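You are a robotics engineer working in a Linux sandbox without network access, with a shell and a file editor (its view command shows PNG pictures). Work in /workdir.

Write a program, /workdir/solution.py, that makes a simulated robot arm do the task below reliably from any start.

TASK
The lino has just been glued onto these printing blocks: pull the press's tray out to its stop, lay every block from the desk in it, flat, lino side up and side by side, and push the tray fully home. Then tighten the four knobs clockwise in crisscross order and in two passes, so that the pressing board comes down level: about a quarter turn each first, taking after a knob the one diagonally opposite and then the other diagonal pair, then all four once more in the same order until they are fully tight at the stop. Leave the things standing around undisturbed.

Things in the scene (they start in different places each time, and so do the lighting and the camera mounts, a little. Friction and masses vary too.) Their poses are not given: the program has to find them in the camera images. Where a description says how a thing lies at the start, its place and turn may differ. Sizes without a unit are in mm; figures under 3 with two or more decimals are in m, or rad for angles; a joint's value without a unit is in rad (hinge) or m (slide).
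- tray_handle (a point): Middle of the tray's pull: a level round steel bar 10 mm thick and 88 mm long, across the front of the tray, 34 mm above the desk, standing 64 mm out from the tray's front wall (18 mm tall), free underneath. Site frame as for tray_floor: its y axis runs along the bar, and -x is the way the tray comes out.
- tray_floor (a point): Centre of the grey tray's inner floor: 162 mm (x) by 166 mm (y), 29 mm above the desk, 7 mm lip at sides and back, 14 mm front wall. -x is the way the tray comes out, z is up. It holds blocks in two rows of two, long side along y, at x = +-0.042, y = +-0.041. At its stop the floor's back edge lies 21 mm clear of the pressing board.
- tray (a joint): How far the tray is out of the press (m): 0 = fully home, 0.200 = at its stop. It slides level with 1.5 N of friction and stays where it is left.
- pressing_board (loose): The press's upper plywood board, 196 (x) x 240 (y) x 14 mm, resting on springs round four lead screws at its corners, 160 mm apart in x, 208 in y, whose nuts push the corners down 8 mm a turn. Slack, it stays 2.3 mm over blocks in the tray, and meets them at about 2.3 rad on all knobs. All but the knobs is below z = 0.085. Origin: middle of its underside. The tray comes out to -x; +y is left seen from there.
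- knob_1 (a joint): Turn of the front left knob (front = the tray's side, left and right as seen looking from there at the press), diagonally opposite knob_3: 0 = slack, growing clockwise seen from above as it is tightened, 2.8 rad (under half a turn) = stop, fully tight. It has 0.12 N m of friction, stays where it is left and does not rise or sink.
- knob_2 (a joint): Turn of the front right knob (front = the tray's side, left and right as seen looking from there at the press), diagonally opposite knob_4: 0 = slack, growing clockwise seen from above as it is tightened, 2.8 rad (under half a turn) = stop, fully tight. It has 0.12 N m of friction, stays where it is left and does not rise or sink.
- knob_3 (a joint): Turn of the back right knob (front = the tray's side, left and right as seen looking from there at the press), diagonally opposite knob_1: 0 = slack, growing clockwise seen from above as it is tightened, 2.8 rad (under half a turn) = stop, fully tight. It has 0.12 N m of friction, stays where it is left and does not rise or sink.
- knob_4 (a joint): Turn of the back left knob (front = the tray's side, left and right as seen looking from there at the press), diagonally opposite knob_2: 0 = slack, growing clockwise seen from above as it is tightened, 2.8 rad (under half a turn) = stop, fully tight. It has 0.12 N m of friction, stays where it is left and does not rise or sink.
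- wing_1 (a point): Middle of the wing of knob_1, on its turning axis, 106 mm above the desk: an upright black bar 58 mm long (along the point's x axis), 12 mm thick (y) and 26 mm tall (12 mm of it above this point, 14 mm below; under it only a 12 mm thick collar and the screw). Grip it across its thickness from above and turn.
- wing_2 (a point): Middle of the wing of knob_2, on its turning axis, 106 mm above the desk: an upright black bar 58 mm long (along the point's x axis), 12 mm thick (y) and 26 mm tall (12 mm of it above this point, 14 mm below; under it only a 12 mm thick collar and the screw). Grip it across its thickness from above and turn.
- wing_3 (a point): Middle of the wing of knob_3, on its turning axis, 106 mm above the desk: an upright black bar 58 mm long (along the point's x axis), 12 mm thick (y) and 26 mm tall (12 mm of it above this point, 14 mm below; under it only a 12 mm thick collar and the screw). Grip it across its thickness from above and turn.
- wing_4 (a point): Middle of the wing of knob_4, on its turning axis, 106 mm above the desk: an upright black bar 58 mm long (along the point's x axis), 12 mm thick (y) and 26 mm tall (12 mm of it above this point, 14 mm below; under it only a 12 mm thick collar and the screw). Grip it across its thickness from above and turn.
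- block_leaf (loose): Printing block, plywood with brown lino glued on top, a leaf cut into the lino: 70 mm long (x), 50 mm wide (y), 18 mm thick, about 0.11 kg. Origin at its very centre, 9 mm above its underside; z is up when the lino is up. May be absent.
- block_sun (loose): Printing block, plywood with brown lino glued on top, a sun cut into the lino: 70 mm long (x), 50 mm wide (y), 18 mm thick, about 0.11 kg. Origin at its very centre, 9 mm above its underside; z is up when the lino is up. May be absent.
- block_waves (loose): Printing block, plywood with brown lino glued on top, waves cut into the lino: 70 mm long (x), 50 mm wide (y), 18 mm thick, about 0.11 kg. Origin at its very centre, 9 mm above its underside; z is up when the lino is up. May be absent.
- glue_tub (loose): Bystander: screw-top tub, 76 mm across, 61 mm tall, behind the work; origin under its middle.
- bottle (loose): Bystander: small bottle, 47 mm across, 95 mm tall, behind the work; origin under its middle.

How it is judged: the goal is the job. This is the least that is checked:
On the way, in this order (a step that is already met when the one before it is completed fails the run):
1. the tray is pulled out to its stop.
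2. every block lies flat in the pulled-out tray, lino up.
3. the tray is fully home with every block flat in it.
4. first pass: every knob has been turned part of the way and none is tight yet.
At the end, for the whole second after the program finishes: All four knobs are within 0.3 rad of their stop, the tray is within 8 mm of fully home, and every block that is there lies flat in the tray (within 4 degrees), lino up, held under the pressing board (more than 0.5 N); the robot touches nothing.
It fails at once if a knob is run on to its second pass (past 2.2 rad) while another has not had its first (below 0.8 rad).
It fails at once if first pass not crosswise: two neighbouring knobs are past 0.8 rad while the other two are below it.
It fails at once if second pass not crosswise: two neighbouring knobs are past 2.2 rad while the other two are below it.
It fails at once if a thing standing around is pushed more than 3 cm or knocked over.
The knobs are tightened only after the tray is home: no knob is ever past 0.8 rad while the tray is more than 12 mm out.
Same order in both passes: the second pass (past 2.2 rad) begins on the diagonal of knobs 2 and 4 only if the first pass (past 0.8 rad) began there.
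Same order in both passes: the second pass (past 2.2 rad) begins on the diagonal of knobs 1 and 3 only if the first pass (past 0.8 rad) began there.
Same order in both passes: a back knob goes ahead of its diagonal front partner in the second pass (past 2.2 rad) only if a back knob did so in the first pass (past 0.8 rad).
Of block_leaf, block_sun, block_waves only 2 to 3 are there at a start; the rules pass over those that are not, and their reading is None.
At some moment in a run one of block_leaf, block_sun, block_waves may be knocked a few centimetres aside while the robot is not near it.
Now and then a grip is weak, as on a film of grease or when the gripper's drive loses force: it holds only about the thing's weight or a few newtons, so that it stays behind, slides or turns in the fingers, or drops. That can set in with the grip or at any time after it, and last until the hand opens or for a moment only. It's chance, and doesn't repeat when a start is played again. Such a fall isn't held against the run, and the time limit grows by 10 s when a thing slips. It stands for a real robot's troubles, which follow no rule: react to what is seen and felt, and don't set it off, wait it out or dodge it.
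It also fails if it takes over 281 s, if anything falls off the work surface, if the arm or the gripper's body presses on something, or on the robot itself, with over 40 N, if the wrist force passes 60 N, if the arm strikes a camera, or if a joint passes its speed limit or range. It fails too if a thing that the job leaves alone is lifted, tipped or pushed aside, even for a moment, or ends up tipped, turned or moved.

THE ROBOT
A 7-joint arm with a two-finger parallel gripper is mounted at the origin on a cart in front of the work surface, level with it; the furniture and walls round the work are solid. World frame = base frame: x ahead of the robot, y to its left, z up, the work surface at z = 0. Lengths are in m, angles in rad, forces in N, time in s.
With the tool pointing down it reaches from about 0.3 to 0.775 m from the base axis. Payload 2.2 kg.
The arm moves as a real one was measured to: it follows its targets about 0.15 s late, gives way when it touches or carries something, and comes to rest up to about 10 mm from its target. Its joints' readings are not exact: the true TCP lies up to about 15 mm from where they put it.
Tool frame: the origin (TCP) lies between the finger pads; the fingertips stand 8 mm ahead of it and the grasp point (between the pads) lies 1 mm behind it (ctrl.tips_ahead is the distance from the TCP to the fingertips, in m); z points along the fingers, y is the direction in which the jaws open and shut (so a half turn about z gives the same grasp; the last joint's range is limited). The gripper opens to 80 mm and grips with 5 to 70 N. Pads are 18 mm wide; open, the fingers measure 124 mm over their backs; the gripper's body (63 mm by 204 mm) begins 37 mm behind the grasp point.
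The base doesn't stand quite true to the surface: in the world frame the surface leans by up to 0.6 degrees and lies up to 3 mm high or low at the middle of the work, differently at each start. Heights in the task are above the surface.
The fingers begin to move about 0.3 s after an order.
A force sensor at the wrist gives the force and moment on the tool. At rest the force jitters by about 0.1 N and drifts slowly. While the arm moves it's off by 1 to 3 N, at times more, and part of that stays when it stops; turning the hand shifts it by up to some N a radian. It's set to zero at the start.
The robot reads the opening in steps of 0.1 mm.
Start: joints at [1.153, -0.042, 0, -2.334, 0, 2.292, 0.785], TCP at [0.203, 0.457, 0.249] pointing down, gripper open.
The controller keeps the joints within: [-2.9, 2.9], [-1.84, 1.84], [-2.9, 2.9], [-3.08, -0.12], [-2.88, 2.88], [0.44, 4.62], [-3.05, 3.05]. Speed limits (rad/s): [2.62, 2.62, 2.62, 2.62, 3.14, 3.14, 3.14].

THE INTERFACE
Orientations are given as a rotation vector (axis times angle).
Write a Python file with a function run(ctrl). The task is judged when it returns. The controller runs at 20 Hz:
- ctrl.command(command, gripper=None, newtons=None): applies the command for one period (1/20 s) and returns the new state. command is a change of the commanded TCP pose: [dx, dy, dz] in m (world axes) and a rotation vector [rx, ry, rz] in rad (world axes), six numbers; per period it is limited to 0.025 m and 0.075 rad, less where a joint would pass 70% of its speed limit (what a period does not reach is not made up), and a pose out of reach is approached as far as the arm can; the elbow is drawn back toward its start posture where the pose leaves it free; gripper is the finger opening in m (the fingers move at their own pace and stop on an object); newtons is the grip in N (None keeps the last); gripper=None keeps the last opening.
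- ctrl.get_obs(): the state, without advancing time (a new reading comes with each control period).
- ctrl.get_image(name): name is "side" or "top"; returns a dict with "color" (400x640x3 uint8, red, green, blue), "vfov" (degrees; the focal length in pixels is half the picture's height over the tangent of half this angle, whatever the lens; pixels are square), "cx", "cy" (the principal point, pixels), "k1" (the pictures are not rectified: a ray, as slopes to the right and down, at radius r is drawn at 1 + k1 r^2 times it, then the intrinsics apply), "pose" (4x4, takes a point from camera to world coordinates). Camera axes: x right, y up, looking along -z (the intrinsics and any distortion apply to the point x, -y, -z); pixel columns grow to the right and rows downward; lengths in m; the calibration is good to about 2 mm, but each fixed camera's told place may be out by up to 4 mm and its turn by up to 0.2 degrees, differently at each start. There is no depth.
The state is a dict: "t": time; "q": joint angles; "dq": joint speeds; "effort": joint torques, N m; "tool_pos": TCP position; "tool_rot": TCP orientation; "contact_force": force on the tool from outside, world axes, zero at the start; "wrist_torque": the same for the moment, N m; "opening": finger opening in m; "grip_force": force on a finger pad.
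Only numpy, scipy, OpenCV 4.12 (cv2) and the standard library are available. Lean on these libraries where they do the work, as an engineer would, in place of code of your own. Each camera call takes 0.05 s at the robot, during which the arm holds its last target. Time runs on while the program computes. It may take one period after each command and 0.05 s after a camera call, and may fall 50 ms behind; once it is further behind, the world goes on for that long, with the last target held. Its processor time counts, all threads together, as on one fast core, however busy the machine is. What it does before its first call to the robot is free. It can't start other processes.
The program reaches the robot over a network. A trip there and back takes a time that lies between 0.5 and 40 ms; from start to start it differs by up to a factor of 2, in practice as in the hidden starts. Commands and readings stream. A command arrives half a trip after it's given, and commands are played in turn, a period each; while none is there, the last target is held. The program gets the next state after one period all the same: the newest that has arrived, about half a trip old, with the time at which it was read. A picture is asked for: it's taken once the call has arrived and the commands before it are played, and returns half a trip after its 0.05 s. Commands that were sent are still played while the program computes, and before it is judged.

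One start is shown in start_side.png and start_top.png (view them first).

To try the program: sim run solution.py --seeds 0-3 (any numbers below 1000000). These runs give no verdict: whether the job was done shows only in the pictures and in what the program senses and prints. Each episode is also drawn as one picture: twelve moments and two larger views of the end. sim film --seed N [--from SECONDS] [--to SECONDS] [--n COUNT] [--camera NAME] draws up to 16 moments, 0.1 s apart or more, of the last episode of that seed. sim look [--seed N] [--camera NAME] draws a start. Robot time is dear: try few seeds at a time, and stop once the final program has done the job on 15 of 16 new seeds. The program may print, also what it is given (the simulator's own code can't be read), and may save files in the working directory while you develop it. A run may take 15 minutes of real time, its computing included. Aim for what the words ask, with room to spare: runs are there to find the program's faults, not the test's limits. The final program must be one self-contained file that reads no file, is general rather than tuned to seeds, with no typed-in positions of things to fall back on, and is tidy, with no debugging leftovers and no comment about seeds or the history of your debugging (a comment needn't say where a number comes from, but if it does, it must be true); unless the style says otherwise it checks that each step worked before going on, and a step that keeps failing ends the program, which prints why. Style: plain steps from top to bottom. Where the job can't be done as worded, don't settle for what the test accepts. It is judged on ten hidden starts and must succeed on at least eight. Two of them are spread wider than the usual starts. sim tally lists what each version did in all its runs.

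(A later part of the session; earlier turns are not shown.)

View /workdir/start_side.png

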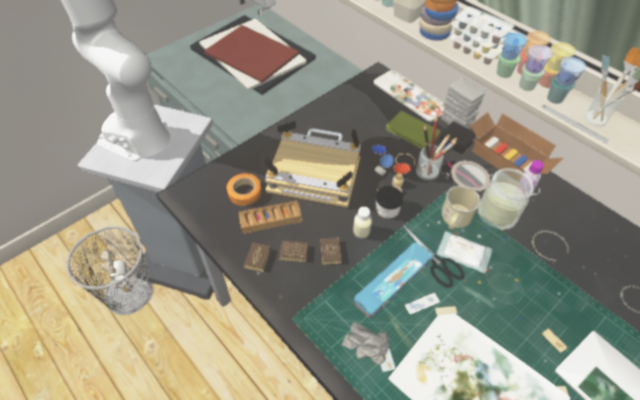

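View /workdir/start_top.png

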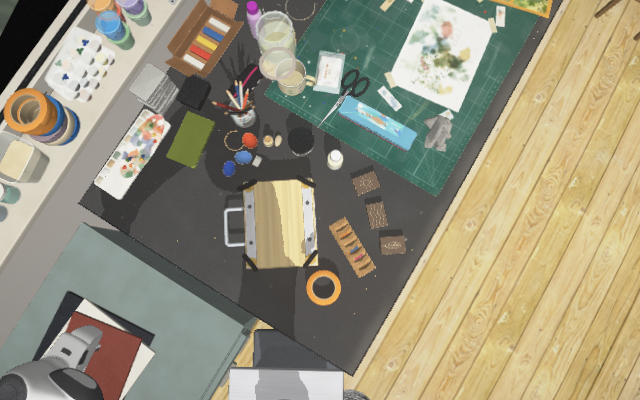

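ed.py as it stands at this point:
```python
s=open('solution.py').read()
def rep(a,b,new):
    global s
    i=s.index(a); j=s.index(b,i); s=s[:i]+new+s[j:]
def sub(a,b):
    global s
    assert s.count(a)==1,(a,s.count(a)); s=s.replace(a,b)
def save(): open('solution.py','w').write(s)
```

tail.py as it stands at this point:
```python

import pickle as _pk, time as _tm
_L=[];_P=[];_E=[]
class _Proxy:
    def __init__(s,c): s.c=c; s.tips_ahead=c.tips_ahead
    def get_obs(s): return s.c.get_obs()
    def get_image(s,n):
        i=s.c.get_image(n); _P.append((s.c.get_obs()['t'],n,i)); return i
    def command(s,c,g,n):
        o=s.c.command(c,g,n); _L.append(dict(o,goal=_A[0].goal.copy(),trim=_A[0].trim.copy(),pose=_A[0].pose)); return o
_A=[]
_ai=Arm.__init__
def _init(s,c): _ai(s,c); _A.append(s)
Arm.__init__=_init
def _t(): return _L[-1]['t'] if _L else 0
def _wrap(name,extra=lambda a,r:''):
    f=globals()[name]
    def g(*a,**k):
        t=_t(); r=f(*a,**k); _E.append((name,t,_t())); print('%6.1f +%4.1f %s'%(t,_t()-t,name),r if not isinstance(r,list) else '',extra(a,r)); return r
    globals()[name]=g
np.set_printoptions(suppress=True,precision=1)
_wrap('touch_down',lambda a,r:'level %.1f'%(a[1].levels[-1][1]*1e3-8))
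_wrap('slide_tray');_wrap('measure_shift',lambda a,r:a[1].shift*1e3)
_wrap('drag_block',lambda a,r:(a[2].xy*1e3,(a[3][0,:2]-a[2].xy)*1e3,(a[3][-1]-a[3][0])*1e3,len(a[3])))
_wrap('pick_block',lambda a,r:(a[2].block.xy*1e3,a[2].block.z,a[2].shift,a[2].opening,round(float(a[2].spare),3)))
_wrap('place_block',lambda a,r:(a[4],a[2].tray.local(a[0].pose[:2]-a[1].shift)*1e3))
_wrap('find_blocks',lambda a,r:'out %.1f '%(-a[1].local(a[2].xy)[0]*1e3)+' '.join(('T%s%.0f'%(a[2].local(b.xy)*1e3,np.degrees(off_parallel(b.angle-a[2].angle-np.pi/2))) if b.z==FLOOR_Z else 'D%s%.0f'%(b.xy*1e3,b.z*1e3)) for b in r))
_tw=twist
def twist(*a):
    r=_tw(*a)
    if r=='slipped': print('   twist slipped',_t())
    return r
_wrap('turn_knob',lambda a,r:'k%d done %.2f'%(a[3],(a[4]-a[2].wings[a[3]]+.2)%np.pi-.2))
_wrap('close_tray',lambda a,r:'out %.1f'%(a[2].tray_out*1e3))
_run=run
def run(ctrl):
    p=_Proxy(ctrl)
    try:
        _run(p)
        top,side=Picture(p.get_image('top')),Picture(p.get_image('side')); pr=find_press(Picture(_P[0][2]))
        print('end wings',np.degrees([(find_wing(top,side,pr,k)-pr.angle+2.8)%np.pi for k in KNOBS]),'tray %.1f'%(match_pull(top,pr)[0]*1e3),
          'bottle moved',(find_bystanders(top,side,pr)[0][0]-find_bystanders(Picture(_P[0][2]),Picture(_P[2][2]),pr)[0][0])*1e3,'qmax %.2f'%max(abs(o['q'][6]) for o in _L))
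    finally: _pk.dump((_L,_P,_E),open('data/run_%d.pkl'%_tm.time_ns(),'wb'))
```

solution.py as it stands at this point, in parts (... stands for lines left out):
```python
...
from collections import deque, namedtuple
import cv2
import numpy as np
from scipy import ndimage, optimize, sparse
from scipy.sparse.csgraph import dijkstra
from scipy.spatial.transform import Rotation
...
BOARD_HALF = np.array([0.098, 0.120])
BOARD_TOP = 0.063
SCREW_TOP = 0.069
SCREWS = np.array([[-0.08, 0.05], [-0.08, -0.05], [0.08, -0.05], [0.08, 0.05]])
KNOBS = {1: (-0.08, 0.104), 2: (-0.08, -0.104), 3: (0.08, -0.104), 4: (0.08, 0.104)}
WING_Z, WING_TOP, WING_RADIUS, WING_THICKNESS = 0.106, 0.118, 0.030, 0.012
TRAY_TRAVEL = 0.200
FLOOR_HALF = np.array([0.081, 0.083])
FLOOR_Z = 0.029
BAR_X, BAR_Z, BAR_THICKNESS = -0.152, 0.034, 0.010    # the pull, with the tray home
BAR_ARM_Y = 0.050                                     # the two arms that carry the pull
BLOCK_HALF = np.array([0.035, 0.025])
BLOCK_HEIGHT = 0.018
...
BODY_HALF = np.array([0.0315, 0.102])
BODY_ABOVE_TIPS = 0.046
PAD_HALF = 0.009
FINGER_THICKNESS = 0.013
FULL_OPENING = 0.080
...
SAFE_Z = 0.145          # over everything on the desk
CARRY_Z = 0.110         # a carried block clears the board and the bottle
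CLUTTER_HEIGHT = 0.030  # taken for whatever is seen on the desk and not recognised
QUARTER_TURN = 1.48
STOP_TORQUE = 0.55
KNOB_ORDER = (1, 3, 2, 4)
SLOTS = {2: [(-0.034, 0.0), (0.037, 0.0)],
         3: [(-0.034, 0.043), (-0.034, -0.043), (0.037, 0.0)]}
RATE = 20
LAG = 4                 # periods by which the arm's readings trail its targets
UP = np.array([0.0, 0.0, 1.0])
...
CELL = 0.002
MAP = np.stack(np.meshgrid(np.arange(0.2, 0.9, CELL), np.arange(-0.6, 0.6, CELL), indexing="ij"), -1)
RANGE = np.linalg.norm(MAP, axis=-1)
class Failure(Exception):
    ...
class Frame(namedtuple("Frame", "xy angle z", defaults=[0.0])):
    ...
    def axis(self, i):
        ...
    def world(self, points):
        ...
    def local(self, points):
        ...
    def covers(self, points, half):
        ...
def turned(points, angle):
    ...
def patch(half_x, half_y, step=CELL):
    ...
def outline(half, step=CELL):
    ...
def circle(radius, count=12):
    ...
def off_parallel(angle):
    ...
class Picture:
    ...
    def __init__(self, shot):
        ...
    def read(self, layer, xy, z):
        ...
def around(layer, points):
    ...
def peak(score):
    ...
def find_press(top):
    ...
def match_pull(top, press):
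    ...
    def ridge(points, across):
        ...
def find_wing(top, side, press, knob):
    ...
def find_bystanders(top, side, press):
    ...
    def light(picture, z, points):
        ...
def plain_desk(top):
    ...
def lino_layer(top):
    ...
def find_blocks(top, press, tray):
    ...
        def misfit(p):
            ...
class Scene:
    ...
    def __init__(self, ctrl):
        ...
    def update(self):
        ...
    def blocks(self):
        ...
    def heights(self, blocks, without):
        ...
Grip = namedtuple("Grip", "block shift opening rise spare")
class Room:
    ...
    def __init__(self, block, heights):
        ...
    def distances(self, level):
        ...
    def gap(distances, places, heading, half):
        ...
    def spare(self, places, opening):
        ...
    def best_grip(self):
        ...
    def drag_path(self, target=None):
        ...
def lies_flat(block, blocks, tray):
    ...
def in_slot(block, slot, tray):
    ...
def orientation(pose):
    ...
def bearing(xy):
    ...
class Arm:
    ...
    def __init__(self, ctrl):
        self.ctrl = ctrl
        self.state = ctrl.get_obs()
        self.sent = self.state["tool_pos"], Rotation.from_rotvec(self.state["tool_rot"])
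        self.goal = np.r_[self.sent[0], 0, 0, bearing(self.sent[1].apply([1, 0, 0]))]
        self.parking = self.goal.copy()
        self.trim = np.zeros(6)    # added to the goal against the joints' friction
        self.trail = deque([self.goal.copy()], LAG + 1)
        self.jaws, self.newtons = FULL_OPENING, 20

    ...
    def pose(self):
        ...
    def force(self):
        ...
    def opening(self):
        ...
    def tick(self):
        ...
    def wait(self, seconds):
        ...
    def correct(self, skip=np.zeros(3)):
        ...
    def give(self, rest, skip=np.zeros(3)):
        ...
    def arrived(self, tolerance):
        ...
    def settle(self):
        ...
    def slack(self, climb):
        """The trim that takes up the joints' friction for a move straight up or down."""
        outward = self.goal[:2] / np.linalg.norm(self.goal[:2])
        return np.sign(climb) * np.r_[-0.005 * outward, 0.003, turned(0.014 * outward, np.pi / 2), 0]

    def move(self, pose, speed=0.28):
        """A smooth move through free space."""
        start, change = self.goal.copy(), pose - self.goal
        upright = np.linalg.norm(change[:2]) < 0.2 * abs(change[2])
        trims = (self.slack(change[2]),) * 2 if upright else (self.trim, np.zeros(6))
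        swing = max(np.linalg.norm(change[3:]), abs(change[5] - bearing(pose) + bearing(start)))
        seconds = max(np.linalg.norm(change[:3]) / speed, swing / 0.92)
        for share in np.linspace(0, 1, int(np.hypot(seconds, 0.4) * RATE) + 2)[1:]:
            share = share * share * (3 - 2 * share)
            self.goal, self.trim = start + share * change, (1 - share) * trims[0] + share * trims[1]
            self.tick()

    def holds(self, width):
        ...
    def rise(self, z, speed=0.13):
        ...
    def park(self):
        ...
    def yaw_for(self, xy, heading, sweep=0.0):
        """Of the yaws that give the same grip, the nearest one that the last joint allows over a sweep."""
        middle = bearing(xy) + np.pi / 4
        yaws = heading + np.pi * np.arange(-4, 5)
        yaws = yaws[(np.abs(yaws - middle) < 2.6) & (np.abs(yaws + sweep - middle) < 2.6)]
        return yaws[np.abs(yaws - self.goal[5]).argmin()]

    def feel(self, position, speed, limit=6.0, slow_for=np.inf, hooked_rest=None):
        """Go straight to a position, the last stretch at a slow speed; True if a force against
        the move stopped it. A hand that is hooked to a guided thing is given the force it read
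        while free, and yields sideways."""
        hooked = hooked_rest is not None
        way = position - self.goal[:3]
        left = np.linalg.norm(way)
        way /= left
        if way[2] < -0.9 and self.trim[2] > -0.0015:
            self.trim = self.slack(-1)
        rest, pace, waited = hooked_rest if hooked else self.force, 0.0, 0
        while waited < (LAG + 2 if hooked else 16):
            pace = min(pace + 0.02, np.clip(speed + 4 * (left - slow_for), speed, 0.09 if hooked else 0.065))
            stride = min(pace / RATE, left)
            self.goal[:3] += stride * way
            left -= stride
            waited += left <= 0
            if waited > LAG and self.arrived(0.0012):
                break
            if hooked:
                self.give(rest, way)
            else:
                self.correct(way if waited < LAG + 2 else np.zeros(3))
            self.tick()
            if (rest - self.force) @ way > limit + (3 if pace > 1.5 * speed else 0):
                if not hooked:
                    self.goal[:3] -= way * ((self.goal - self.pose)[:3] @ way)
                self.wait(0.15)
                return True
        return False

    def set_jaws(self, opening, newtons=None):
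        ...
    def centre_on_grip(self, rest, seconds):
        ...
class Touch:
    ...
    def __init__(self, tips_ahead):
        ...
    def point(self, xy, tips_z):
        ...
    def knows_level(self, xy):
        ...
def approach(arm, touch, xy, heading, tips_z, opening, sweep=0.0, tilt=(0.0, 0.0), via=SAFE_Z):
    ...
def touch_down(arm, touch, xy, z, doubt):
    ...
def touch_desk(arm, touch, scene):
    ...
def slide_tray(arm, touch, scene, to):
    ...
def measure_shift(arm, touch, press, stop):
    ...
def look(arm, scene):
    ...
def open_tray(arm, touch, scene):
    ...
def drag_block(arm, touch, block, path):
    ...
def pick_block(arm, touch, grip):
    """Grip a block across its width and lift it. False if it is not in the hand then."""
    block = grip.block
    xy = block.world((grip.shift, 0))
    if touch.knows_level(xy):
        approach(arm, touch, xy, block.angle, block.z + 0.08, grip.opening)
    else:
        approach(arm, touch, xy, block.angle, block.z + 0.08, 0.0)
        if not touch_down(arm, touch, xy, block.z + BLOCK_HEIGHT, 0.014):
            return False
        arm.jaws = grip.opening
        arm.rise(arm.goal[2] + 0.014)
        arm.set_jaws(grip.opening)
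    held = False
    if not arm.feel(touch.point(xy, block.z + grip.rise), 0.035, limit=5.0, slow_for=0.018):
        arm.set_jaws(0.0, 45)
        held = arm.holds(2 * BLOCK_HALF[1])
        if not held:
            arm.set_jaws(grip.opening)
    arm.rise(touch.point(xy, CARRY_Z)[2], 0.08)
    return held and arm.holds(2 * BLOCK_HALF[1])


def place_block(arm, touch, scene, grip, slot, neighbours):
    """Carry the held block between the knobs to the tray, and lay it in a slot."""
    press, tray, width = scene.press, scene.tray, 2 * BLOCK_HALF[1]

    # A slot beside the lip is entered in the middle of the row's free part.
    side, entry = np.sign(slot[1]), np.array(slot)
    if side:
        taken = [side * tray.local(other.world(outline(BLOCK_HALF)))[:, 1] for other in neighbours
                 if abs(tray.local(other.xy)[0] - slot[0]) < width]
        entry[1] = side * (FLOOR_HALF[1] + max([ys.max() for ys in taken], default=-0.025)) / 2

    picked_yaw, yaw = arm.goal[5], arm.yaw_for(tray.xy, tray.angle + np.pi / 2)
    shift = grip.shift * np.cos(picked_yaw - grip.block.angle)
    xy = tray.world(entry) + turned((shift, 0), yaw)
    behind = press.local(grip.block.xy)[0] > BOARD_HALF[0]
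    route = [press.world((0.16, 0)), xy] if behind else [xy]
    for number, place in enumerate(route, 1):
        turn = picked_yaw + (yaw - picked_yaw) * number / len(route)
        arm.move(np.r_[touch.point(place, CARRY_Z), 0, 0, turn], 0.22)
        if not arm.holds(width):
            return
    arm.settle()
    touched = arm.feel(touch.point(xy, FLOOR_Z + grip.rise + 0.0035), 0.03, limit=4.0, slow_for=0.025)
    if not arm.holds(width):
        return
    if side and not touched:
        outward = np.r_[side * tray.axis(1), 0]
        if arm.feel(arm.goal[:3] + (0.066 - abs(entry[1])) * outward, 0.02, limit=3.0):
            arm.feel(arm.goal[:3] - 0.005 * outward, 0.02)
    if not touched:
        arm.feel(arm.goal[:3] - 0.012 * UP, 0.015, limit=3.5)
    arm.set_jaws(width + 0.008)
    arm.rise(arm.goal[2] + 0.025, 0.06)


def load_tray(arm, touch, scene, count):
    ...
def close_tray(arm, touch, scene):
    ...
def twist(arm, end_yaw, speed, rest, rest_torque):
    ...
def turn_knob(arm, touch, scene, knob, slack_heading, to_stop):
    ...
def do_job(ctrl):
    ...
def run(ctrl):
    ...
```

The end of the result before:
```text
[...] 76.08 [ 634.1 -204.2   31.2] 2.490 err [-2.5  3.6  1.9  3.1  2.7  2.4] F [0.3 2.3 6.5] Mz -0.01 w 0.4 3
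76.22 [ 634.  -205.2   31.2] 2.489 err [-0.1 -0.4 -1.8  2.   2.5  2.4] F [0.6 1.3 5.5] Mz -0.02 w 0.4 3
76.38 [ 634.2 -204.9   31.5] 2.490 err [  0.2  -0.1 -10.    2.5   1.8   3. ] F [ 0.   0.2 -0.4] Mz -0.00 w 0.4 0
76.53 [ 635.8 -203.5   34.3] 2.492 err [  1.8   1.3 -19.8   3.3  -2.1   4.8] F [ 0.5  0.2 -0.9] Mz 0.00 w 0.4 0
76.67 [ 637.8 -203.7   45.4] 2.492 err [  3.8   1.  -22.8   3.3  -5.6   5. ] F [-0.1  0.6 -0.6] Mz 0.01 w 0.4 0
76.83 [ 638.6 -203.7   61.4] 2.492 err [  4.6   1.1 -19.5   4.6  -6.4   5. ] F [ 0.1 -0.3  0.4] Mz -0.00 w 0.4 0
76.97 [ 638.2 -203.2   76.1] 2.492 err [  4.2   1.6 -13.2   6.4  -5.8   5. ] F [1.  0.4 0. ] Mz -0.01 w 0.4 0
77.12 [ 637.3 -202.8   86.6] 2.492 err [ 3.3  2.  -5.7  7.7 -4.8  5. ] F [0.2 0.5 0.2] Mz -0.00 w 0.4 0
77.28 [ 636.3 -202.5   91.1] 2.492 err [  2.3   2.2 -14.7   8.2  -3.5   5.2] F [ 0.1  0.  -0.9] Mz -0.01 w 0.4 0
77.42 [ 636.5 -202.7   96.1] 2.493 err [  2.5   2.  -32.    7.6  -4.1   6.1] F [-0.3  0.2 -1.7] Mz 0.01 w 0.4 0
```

```bash
cd /workdir; python3 - <<'E'
from ed import *
sub("-0.005 * outward, 0.003,","-0.005 * outward, 0.0015,")
sub('''        if way[2] < -0.9 and self.trim[2] > -0.0015:
            self.trim = self.slack(-1)
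''','''        if way[2] < -0.9 and not self.sinking:
            self.trim, self.sinking = self.slack(-1), True
''')
sub('''        swing = max(np''','''        self.sinking = upright and change[2] < 0
        swing = max(np''')
sub('''        self.trail = deque(''','''        self.sinking = False       # whether the trim is set for going down
        self.trail = deque(''')
sub("slow_for=np.inf, hooked_rest=None):","slow_for=np.inf, within=0.004, hooked_rest=None):")
sub("self.arrived(0.0012)","self.arrived(within)")
sub("limit=4.0, slow_for=0.025)","limit=4.0, slow_for=0.025, within=0.0012)")
sub("- 0.005 * outward, 0.02)","- 0.005 * outward, 0.02, within=0.0012)")
sub("limit=5.0, slow_for=0.018)","limit=5.0, slow_for=0.018, within=0.002)")
save()
E
python3 - <<'E'
s=open('/workdir/tail.py').read()
s=s.replace("    finally: _pk.dump((_L,_P,_E),open('data/run_%d.pkl'%_tm.time_ns(),'wb'))","    finally:\n        n=int(abs(_P[0][2]['pose'][:3,3]).sum()*1e7)%100000; print('log',n); _pk.dump((_L,_P,_E),open('data/r%d.pkl'%n,'wb'))")
open('/workdir/tail.py','w').write(s)
E
cat > go.sh <<'E'
cat solution.py tail.py > dev.py
for s in "$@"; do sim run dev.py --seeds $s > data/out_$s.txt 2>&1 & done; wait
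for s in "$@"; do sed 's/array//g; s/ None / /; s/(forces.*limit)//' data/out_$s.txt; done
E
time bash go.sh 1 35 49 60
```

```text
seed 1: ran (184.39 s, 4.79 s of it while the program computed)
  peaks : {'wrist_N': 12.49, 'joint_speed': 0.47}
  printed:
       0.0 + 0.0 find_blocks  out 4.0 D[ 626.4 -125.7]0 D[ 520.  -312.8]0 D[ 630.7 -286.7]0
       2.9 + 1.7 touch_down True level 7.6
       4.6 + 9.2 slide_tray [0.5 0.4] 
      13.8 + 5.5 measure_shift True [ 8.6 -4. ]
      22.0 + 0.0 find_blocks  out 200.5 D[ 519.8 -312.9]0 D[ 626.4 -125.9]0 D[ 630.6 -286.8]0
      27.1 + 2.0 touch_down True level 8.5
      22.0 +11.4 pick_block True (([ 519.8, -312.9]), 0.0, 0, 0.08, 0.033)
      33.5 + 9.1 place_block ((-0.034, 0.043), ([-33.4,  43.3]))
      45.2 + 0.0 find_blocks  out 200.5 T[-34.8  42. ]0 D[ 592.6 -101.6]0 D[ 630.7 -286.7]0
      45.2 + 8.9 pick_block True (([ 630.7, -286.7]), 0.0, 0, 0.08, 0.03)
      54.1 + 8.8 place_block ((-0.034, -0.043), ([-34.4, -40.5]))
      65.2 + 0.0 find_blocks  out 200.5 T[-34.8  42.1]0 T[-35.2 -43.6]0 D[ 592.6 -101.8]0
      70.2 + 2.2 touch_down True level 7.5
      65.2 +12.4 drag_block (([ 592.6, -101.8]), ([0., 0.]), ([  21. , -105. , -392.7]), 19)
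      81.4 + 0.0 find_blocks  out 200.5 T[-34.8  41.9]0 T[-35.1 -43.5]0 D[ 617.5 -202.9]0
      81.4 + 8.5 pick_block True (([ 617.5, -202.9]), 0.0, 0, 0.08, 0.015)
      89.8 + 6.5 place_block ((0.037, 0.0), ([35.8,  1.5]))
      99.0 + 0.0 find_blocks  out 200.5 T[-34.9  42.1]0 T[-35.  -43.4]-0 T[35.4 -2.3]-0
      99.0 + 9.9 slide_tray [0.6 0.2] 
      99.0 +12.6 close_tray True out 0.0
     111.5 + 9.0 turn_knob k1 done 1.43
     120.5 + 8.7 turn_knob k3 done 1.45
     129.2 + 6.8 turn_knob k2 done 1.46
     136.0 + 8.2 turn_knob k4 done 1.43
     144.2 + 7.8 turn_knob k1 done 2.70
     152.0 + 9.2 turn_knob k3 done 2.68
     161.3 + 9.2 turn_knob k2 done 2.71
     170.5 + 7.8 turn_knob k4 done 2.59
    Done: 3 blocks are in the press and all four knobs are at their stops.
    end wings [ 27.  129.   67.5 171. ] tray 0.0 bottle moved [0. 0.] qmax 2.08
    log 87742
seed 1 drawn, picture: /workdir/pics/film_75_1.png
1 run
seed 35: ran (189.49 s, 9.25 s of it while the program computed)
  peaks : {'wrist_N': 12.0, 'joint_speed': 0.48}
  printed:
       0.0 + 0.0 find_blocks  out 18.0 D[ 560.4 -279.3]0 D[ 596.8 -376.4]0 D[ 707.7 -116. ]0
       2.9 + 1.6 touch_down True level 9.6
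       4.5 + 9.2 slide_tray [0.5 0.4] 
      13.7 + 5.6 measure_shift True [7.8 0.2]
      21.9 + 0.0 find_blocks  out 203.5 D[ 560.4 -279.3]0 D[ 596.8 -376.4]0 D[ 707.7 -116.1]0
      26.9 + 2.0 touch_down True level 7.8
      21.9 +11.3 pick_block True (([ 560.4, -279.3]), 0.0, 0, 0.08, 0.013)
      33.3 + 9.6 place_block ((-0.034, 0.043), ([-33. ,  44.7]))
      45.5 + 0.0 find_blocks  out 203.5 D[ 596.4 -376.3]0 T[-36.8  41.7]1 D[ 707.9 -116. ]0
      45.5 + 9.2 pick_block True (([ 596.4, -376.3]), 0.0, 0, 0.08, 0.003)
      54.7 + 9.5 place_block ((-0.034, -0.043), ([-34.1, -40.4]))
      66.5 + 0.0 find_blocks  out 203.5 T[-36.7  41.7]1 D[ 707.7 -116.2]0 T[-36.1 -42.9]-1
      71.3 + 1.9 touch_down True level 9.6
      66.5 +11.8 drag_block (([ 707.7, -116.2]), ([0., 0.]), ([-77. , -70. , 654.5]), 18)
      82.0 + 0.0 find_blocks  out 203.5 T[-36.8  41.7]1 D[ 630.8 -182. ]0 T[-36.1 -42.9]-1
      86.7 + 2.0 touch_down True level 8.5
      82.0 + 9.1 drag_block (([ 630.8, -182. ]), ([0., 0.]), ([-21., -28.,   0.]), 5)
      94.9 + 0.0 find_blocks  out 203.5 T[-36.6  41.6]1 D[ 608.7 -208.4]0 T[-36.1 -42.9]-1
      94.9 + 8.1 pick_block False (([ 608.7, -208.4]), 0.0, 0, 0.072, 0.004)
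     106.5 + 0.0 find_blocks  out 203.5 T[-36.7  41.7]1 T[-36.1 -42.9]-1 D[ 608.7 -208.2]0
     106.5 + 8.1 pick_block False (([ 608.7, -208.2]), 0.0, 0, 0.072, 0.005)
     118.0 + 0.0 find_blocks  out 203.5 T[-36.7  41.7]1 D[ 608.3 -208. ]0 T[-36.1 -43. ]-1
     118.0 + 8.0 pick_block False (([ 608.3, -208. ]), 0.0, 0, 0.072, 0.005)
     129.6 + 0.0 find_blocks  out 203.5 T[-36.6  41.7]1 D[ 608.6 -208.2]0 T[-36.1 -42.9]-1
     129.6 + 8.1 pick_block False (([ 608.6, -208.2]), 0.0, 0, 0.072, 0.005)
     141.1 + 0.0 find_blocks  out 203.5 T[-36.8  41.6]1 D[ 608.6 -208.2]0 T[-36.2 -43. ]-1
     141.1 + 8.1 pick_block False (([ 608.6, -208.2]), 0.0, 0, 0.072, 0.004)
     152.7 + 0.0 find_blocks  out 203.5 T[-36.9  41.6]1 D[ 608.4 -208.1]0 T[-36.2 -43. ]-1
     152.7 + 8.0 pick_block False (([ 608.4, -208.1]), 0.0, 0, 0.072, 0.005)
     164.2 + 0.0 find_blocks  out 203.5 T[-36.7  41.6]1 D[ 608.5 -207.9]0 T[-36.2 -43. ]-1
     164.2 + 8.1 pick_block False (([ 608.5, -207.9]), 0.0, 0, 0.072, 0.004)
     175.8 + 0.0 find_blocks  out 203.5 T[-36.7  41.6]1 D[ 608.4 -208. ]0 T[-36.1 -42.9]-1
     175.8 + 8.0 pick_block False (([ 608.4, -208. ]), 0.0, 0, 0.072, 0.004)
    Stopped: the blocks do not all come to lie flat in the tray.
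    end wings [169.2  94.2  43.2 131.7] tray 203.5 bottle moved [0. 0.] qmax 1.93
    log 54601
seed 35 drawn, picture: /workdir/pics/film_72_35.png
1 run
seed 49: ran (196.15 s, 6.67 s of it while the program computed)
  peaks : {'wrist_N': 17.84, 'joint_speed': 0.45}
  printed:
       0.0 + 0.0 find_blocks  out 11.5 D[ 648.7 -120.7]0 D[ 571.6 -254.7]0 D[ 664.6 -224.5]0
       2.9 + 1.5 touch_down True level 11.5
       4.4 + 9.4 slide_tray [0.6 0.4] 
      13.8 + 5.5 measure_shift True [4.2 1.2]
      22.0 + 0.0 find_blocks  out 202.5 D[ 649.1 -120.7]0 D[ 664.6 -224.4]0 D[ 571.9 -254.7]0
      26.9 + 2.2 touch_down True level 7.7
      22.0 +11.4 pick_block True (([ 571.9, -254.7]), 0.0, 0, 0.08, 0.019)
      33.5 + 9.2 place_block ((-0.034, 0.043), ([-33.8,  47.1]))
      45.4 + 0.0 find_blocks  out 202.5 T[-37.   42.7]0 D[ 648.7 -120.5]0 D[ 664.6 -224.6]0
      51.4 + 2.0 touch_down True level 9.0
      45.4 +10.5 drag_block (([ 664.6, -224.6]), ([0., 0.]), ([  0., -28.,   0.]), 5)
      59.8 + 0.0 find_blocks  out 202.5 T[-37.   42.7]-0 D[ 649.2 -120.5]0 D[ 667.5 -250.3]0
      59.8 + 8.9 pick_block True (([ 667.5, -250.3]), 0.0, 0, 0.08, 0.011)
      68.7 + 9.0 place_block ((-0.034, -0.043), ([-35.1, -45.4]))
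      80.0 + 0.0 find_blocks  out 202.5 T[-35.8 -42.7]0 T[-37.3  42.7]0 D[ 648.9 -120.6]0
      84.5 + 1.9 touch_down True level 9.1
      80.0 +10.5 drag_block (([ 648.9, -120.6]), ([0., 0.]), ([-21. , -63. , 392.7]), 13)
      94.2 + 0.0 find_blocks  out 202.5 T[-36.2 -42.7]-0 T[-37.2  42.7]0 D[ 622.1 -179.9]0
      94.2 + 8.4 pick_block True (([ 622.1, -179.9]), 0.0, 0, 0.08, 0.004)
     102.6 + 6.0 place_block ((0.037, 0.0), ([37.4,  2.2]))
     111.2 + 0.0 find_blocks  out 202.5 T[35.1 -1.3]-0 T[-36.4 -42.7]-0 T[-36.9  42.7]-0
     111.2 + 9.9 slide_tray [0.6 0.2] 
     111.2 +12.5 close_tray True out 1.0
     123.8 + 9.1 turn_knob k1 done 1.43
     132.8 + 8.4 turn_knob k3 done 1.45
     141.3 + 6.8 turn_knob k2 done 1.46
     148.1 + 8.5 turn_knob k4 done 1.44
     156.6 + 8.2 turn_knob k1 done 2.80
     164.8 + 8.8 turn_knob k3 done 2.57
     173.6 + 8.5 turn_knob k2 done 2.53
     182.1 + 8.0 turn_knob k4 done 2.67
    Done: 3 blocks are in the press and all four knobs are at their stops.
    end wings [ 27.  129.   67.5 169.5] tray 1.0 bottle moved [0. 0.] qmax 2.09
    log 1750
seed 49 drawn, picture: /workdir/pics/film_74_49.png
1 run
seed 60: ran (83.01 s, 4.47 s of it while the program computed)
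  peaks : {'wrist_N': 13.06, 'joint_speed': 0.43}
  printed:
       0.0 + 0.0 find_blocks  out 9.0 D[ 645.6 -293.5]0 D[ 661.4 -145.5]0 D[ 577.6 -386.5]0
       3.0 + 1.7 touch_down True level 7.4
       4.7 + 9.4 slide_tray [0.5 0.4] 
      14.1 + 5.7 measure_shift True [3.4 2.5]
      22.4 + 0.0 find_blocks  out 201.5 D[ 661.3 -145.4]0 D[ 645.7 -293.6]0 D[ 577.4 -386.6]0
      27.6 + 1.8 touch_down True level 9.3
      22.4 +11.4 pick_block True (([ 645.7, -293.6]), 0.0, 0, 0.08, 0.015)
      33.8 + 9.3 place_block ((-0.034, 0.043), ([-33.5,  49.7]))
      45.6 + 0.0 find_blocks  out 201.5 T[-36.7  43.7]0 D[ 661.5 -145.6]0 D[ 577.2 -386.6]0
      51.0 + 2.0 touch_down True level 8.8
      45.6 + 9.5 drag_block (([ 577.2, -386.6]), ([0., 0.]), ([14., 14.,  0.]), 3)
      59.3 + 0.0 find_blocks  out 201.5 T[-36.7  43.4]1 D[ 661.5 -145.3]0 D[ 589.6 -375.5]0
      59.3 + 9.0 pick_block True (([ 589.6, -375.5]), 0.0, 0, 0.072, 0.003)
      68.3 + 9.6 place_block ((-0.034, -0.043), ([-34.4, -39.3]))
      80.3 + 0.0 find_blocks  out 201.5 T[-36.6  43.5]0 T[-34.5 -43.1]-1 D[ 661.5 -145.6]0
    Stopped: there is no room to grip a block or to slide it clear.
    end wings [  5.1  98.1  48.6 134.1] tray 201.5 bottle moved [0. 0.] qmax 1.89
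    log 57999
seed 60 drawn, picture: /workdir/pics/film_73_60.png
1 run

real	3m34.389s
user	0m0.101s
sys	0m0.029s
```

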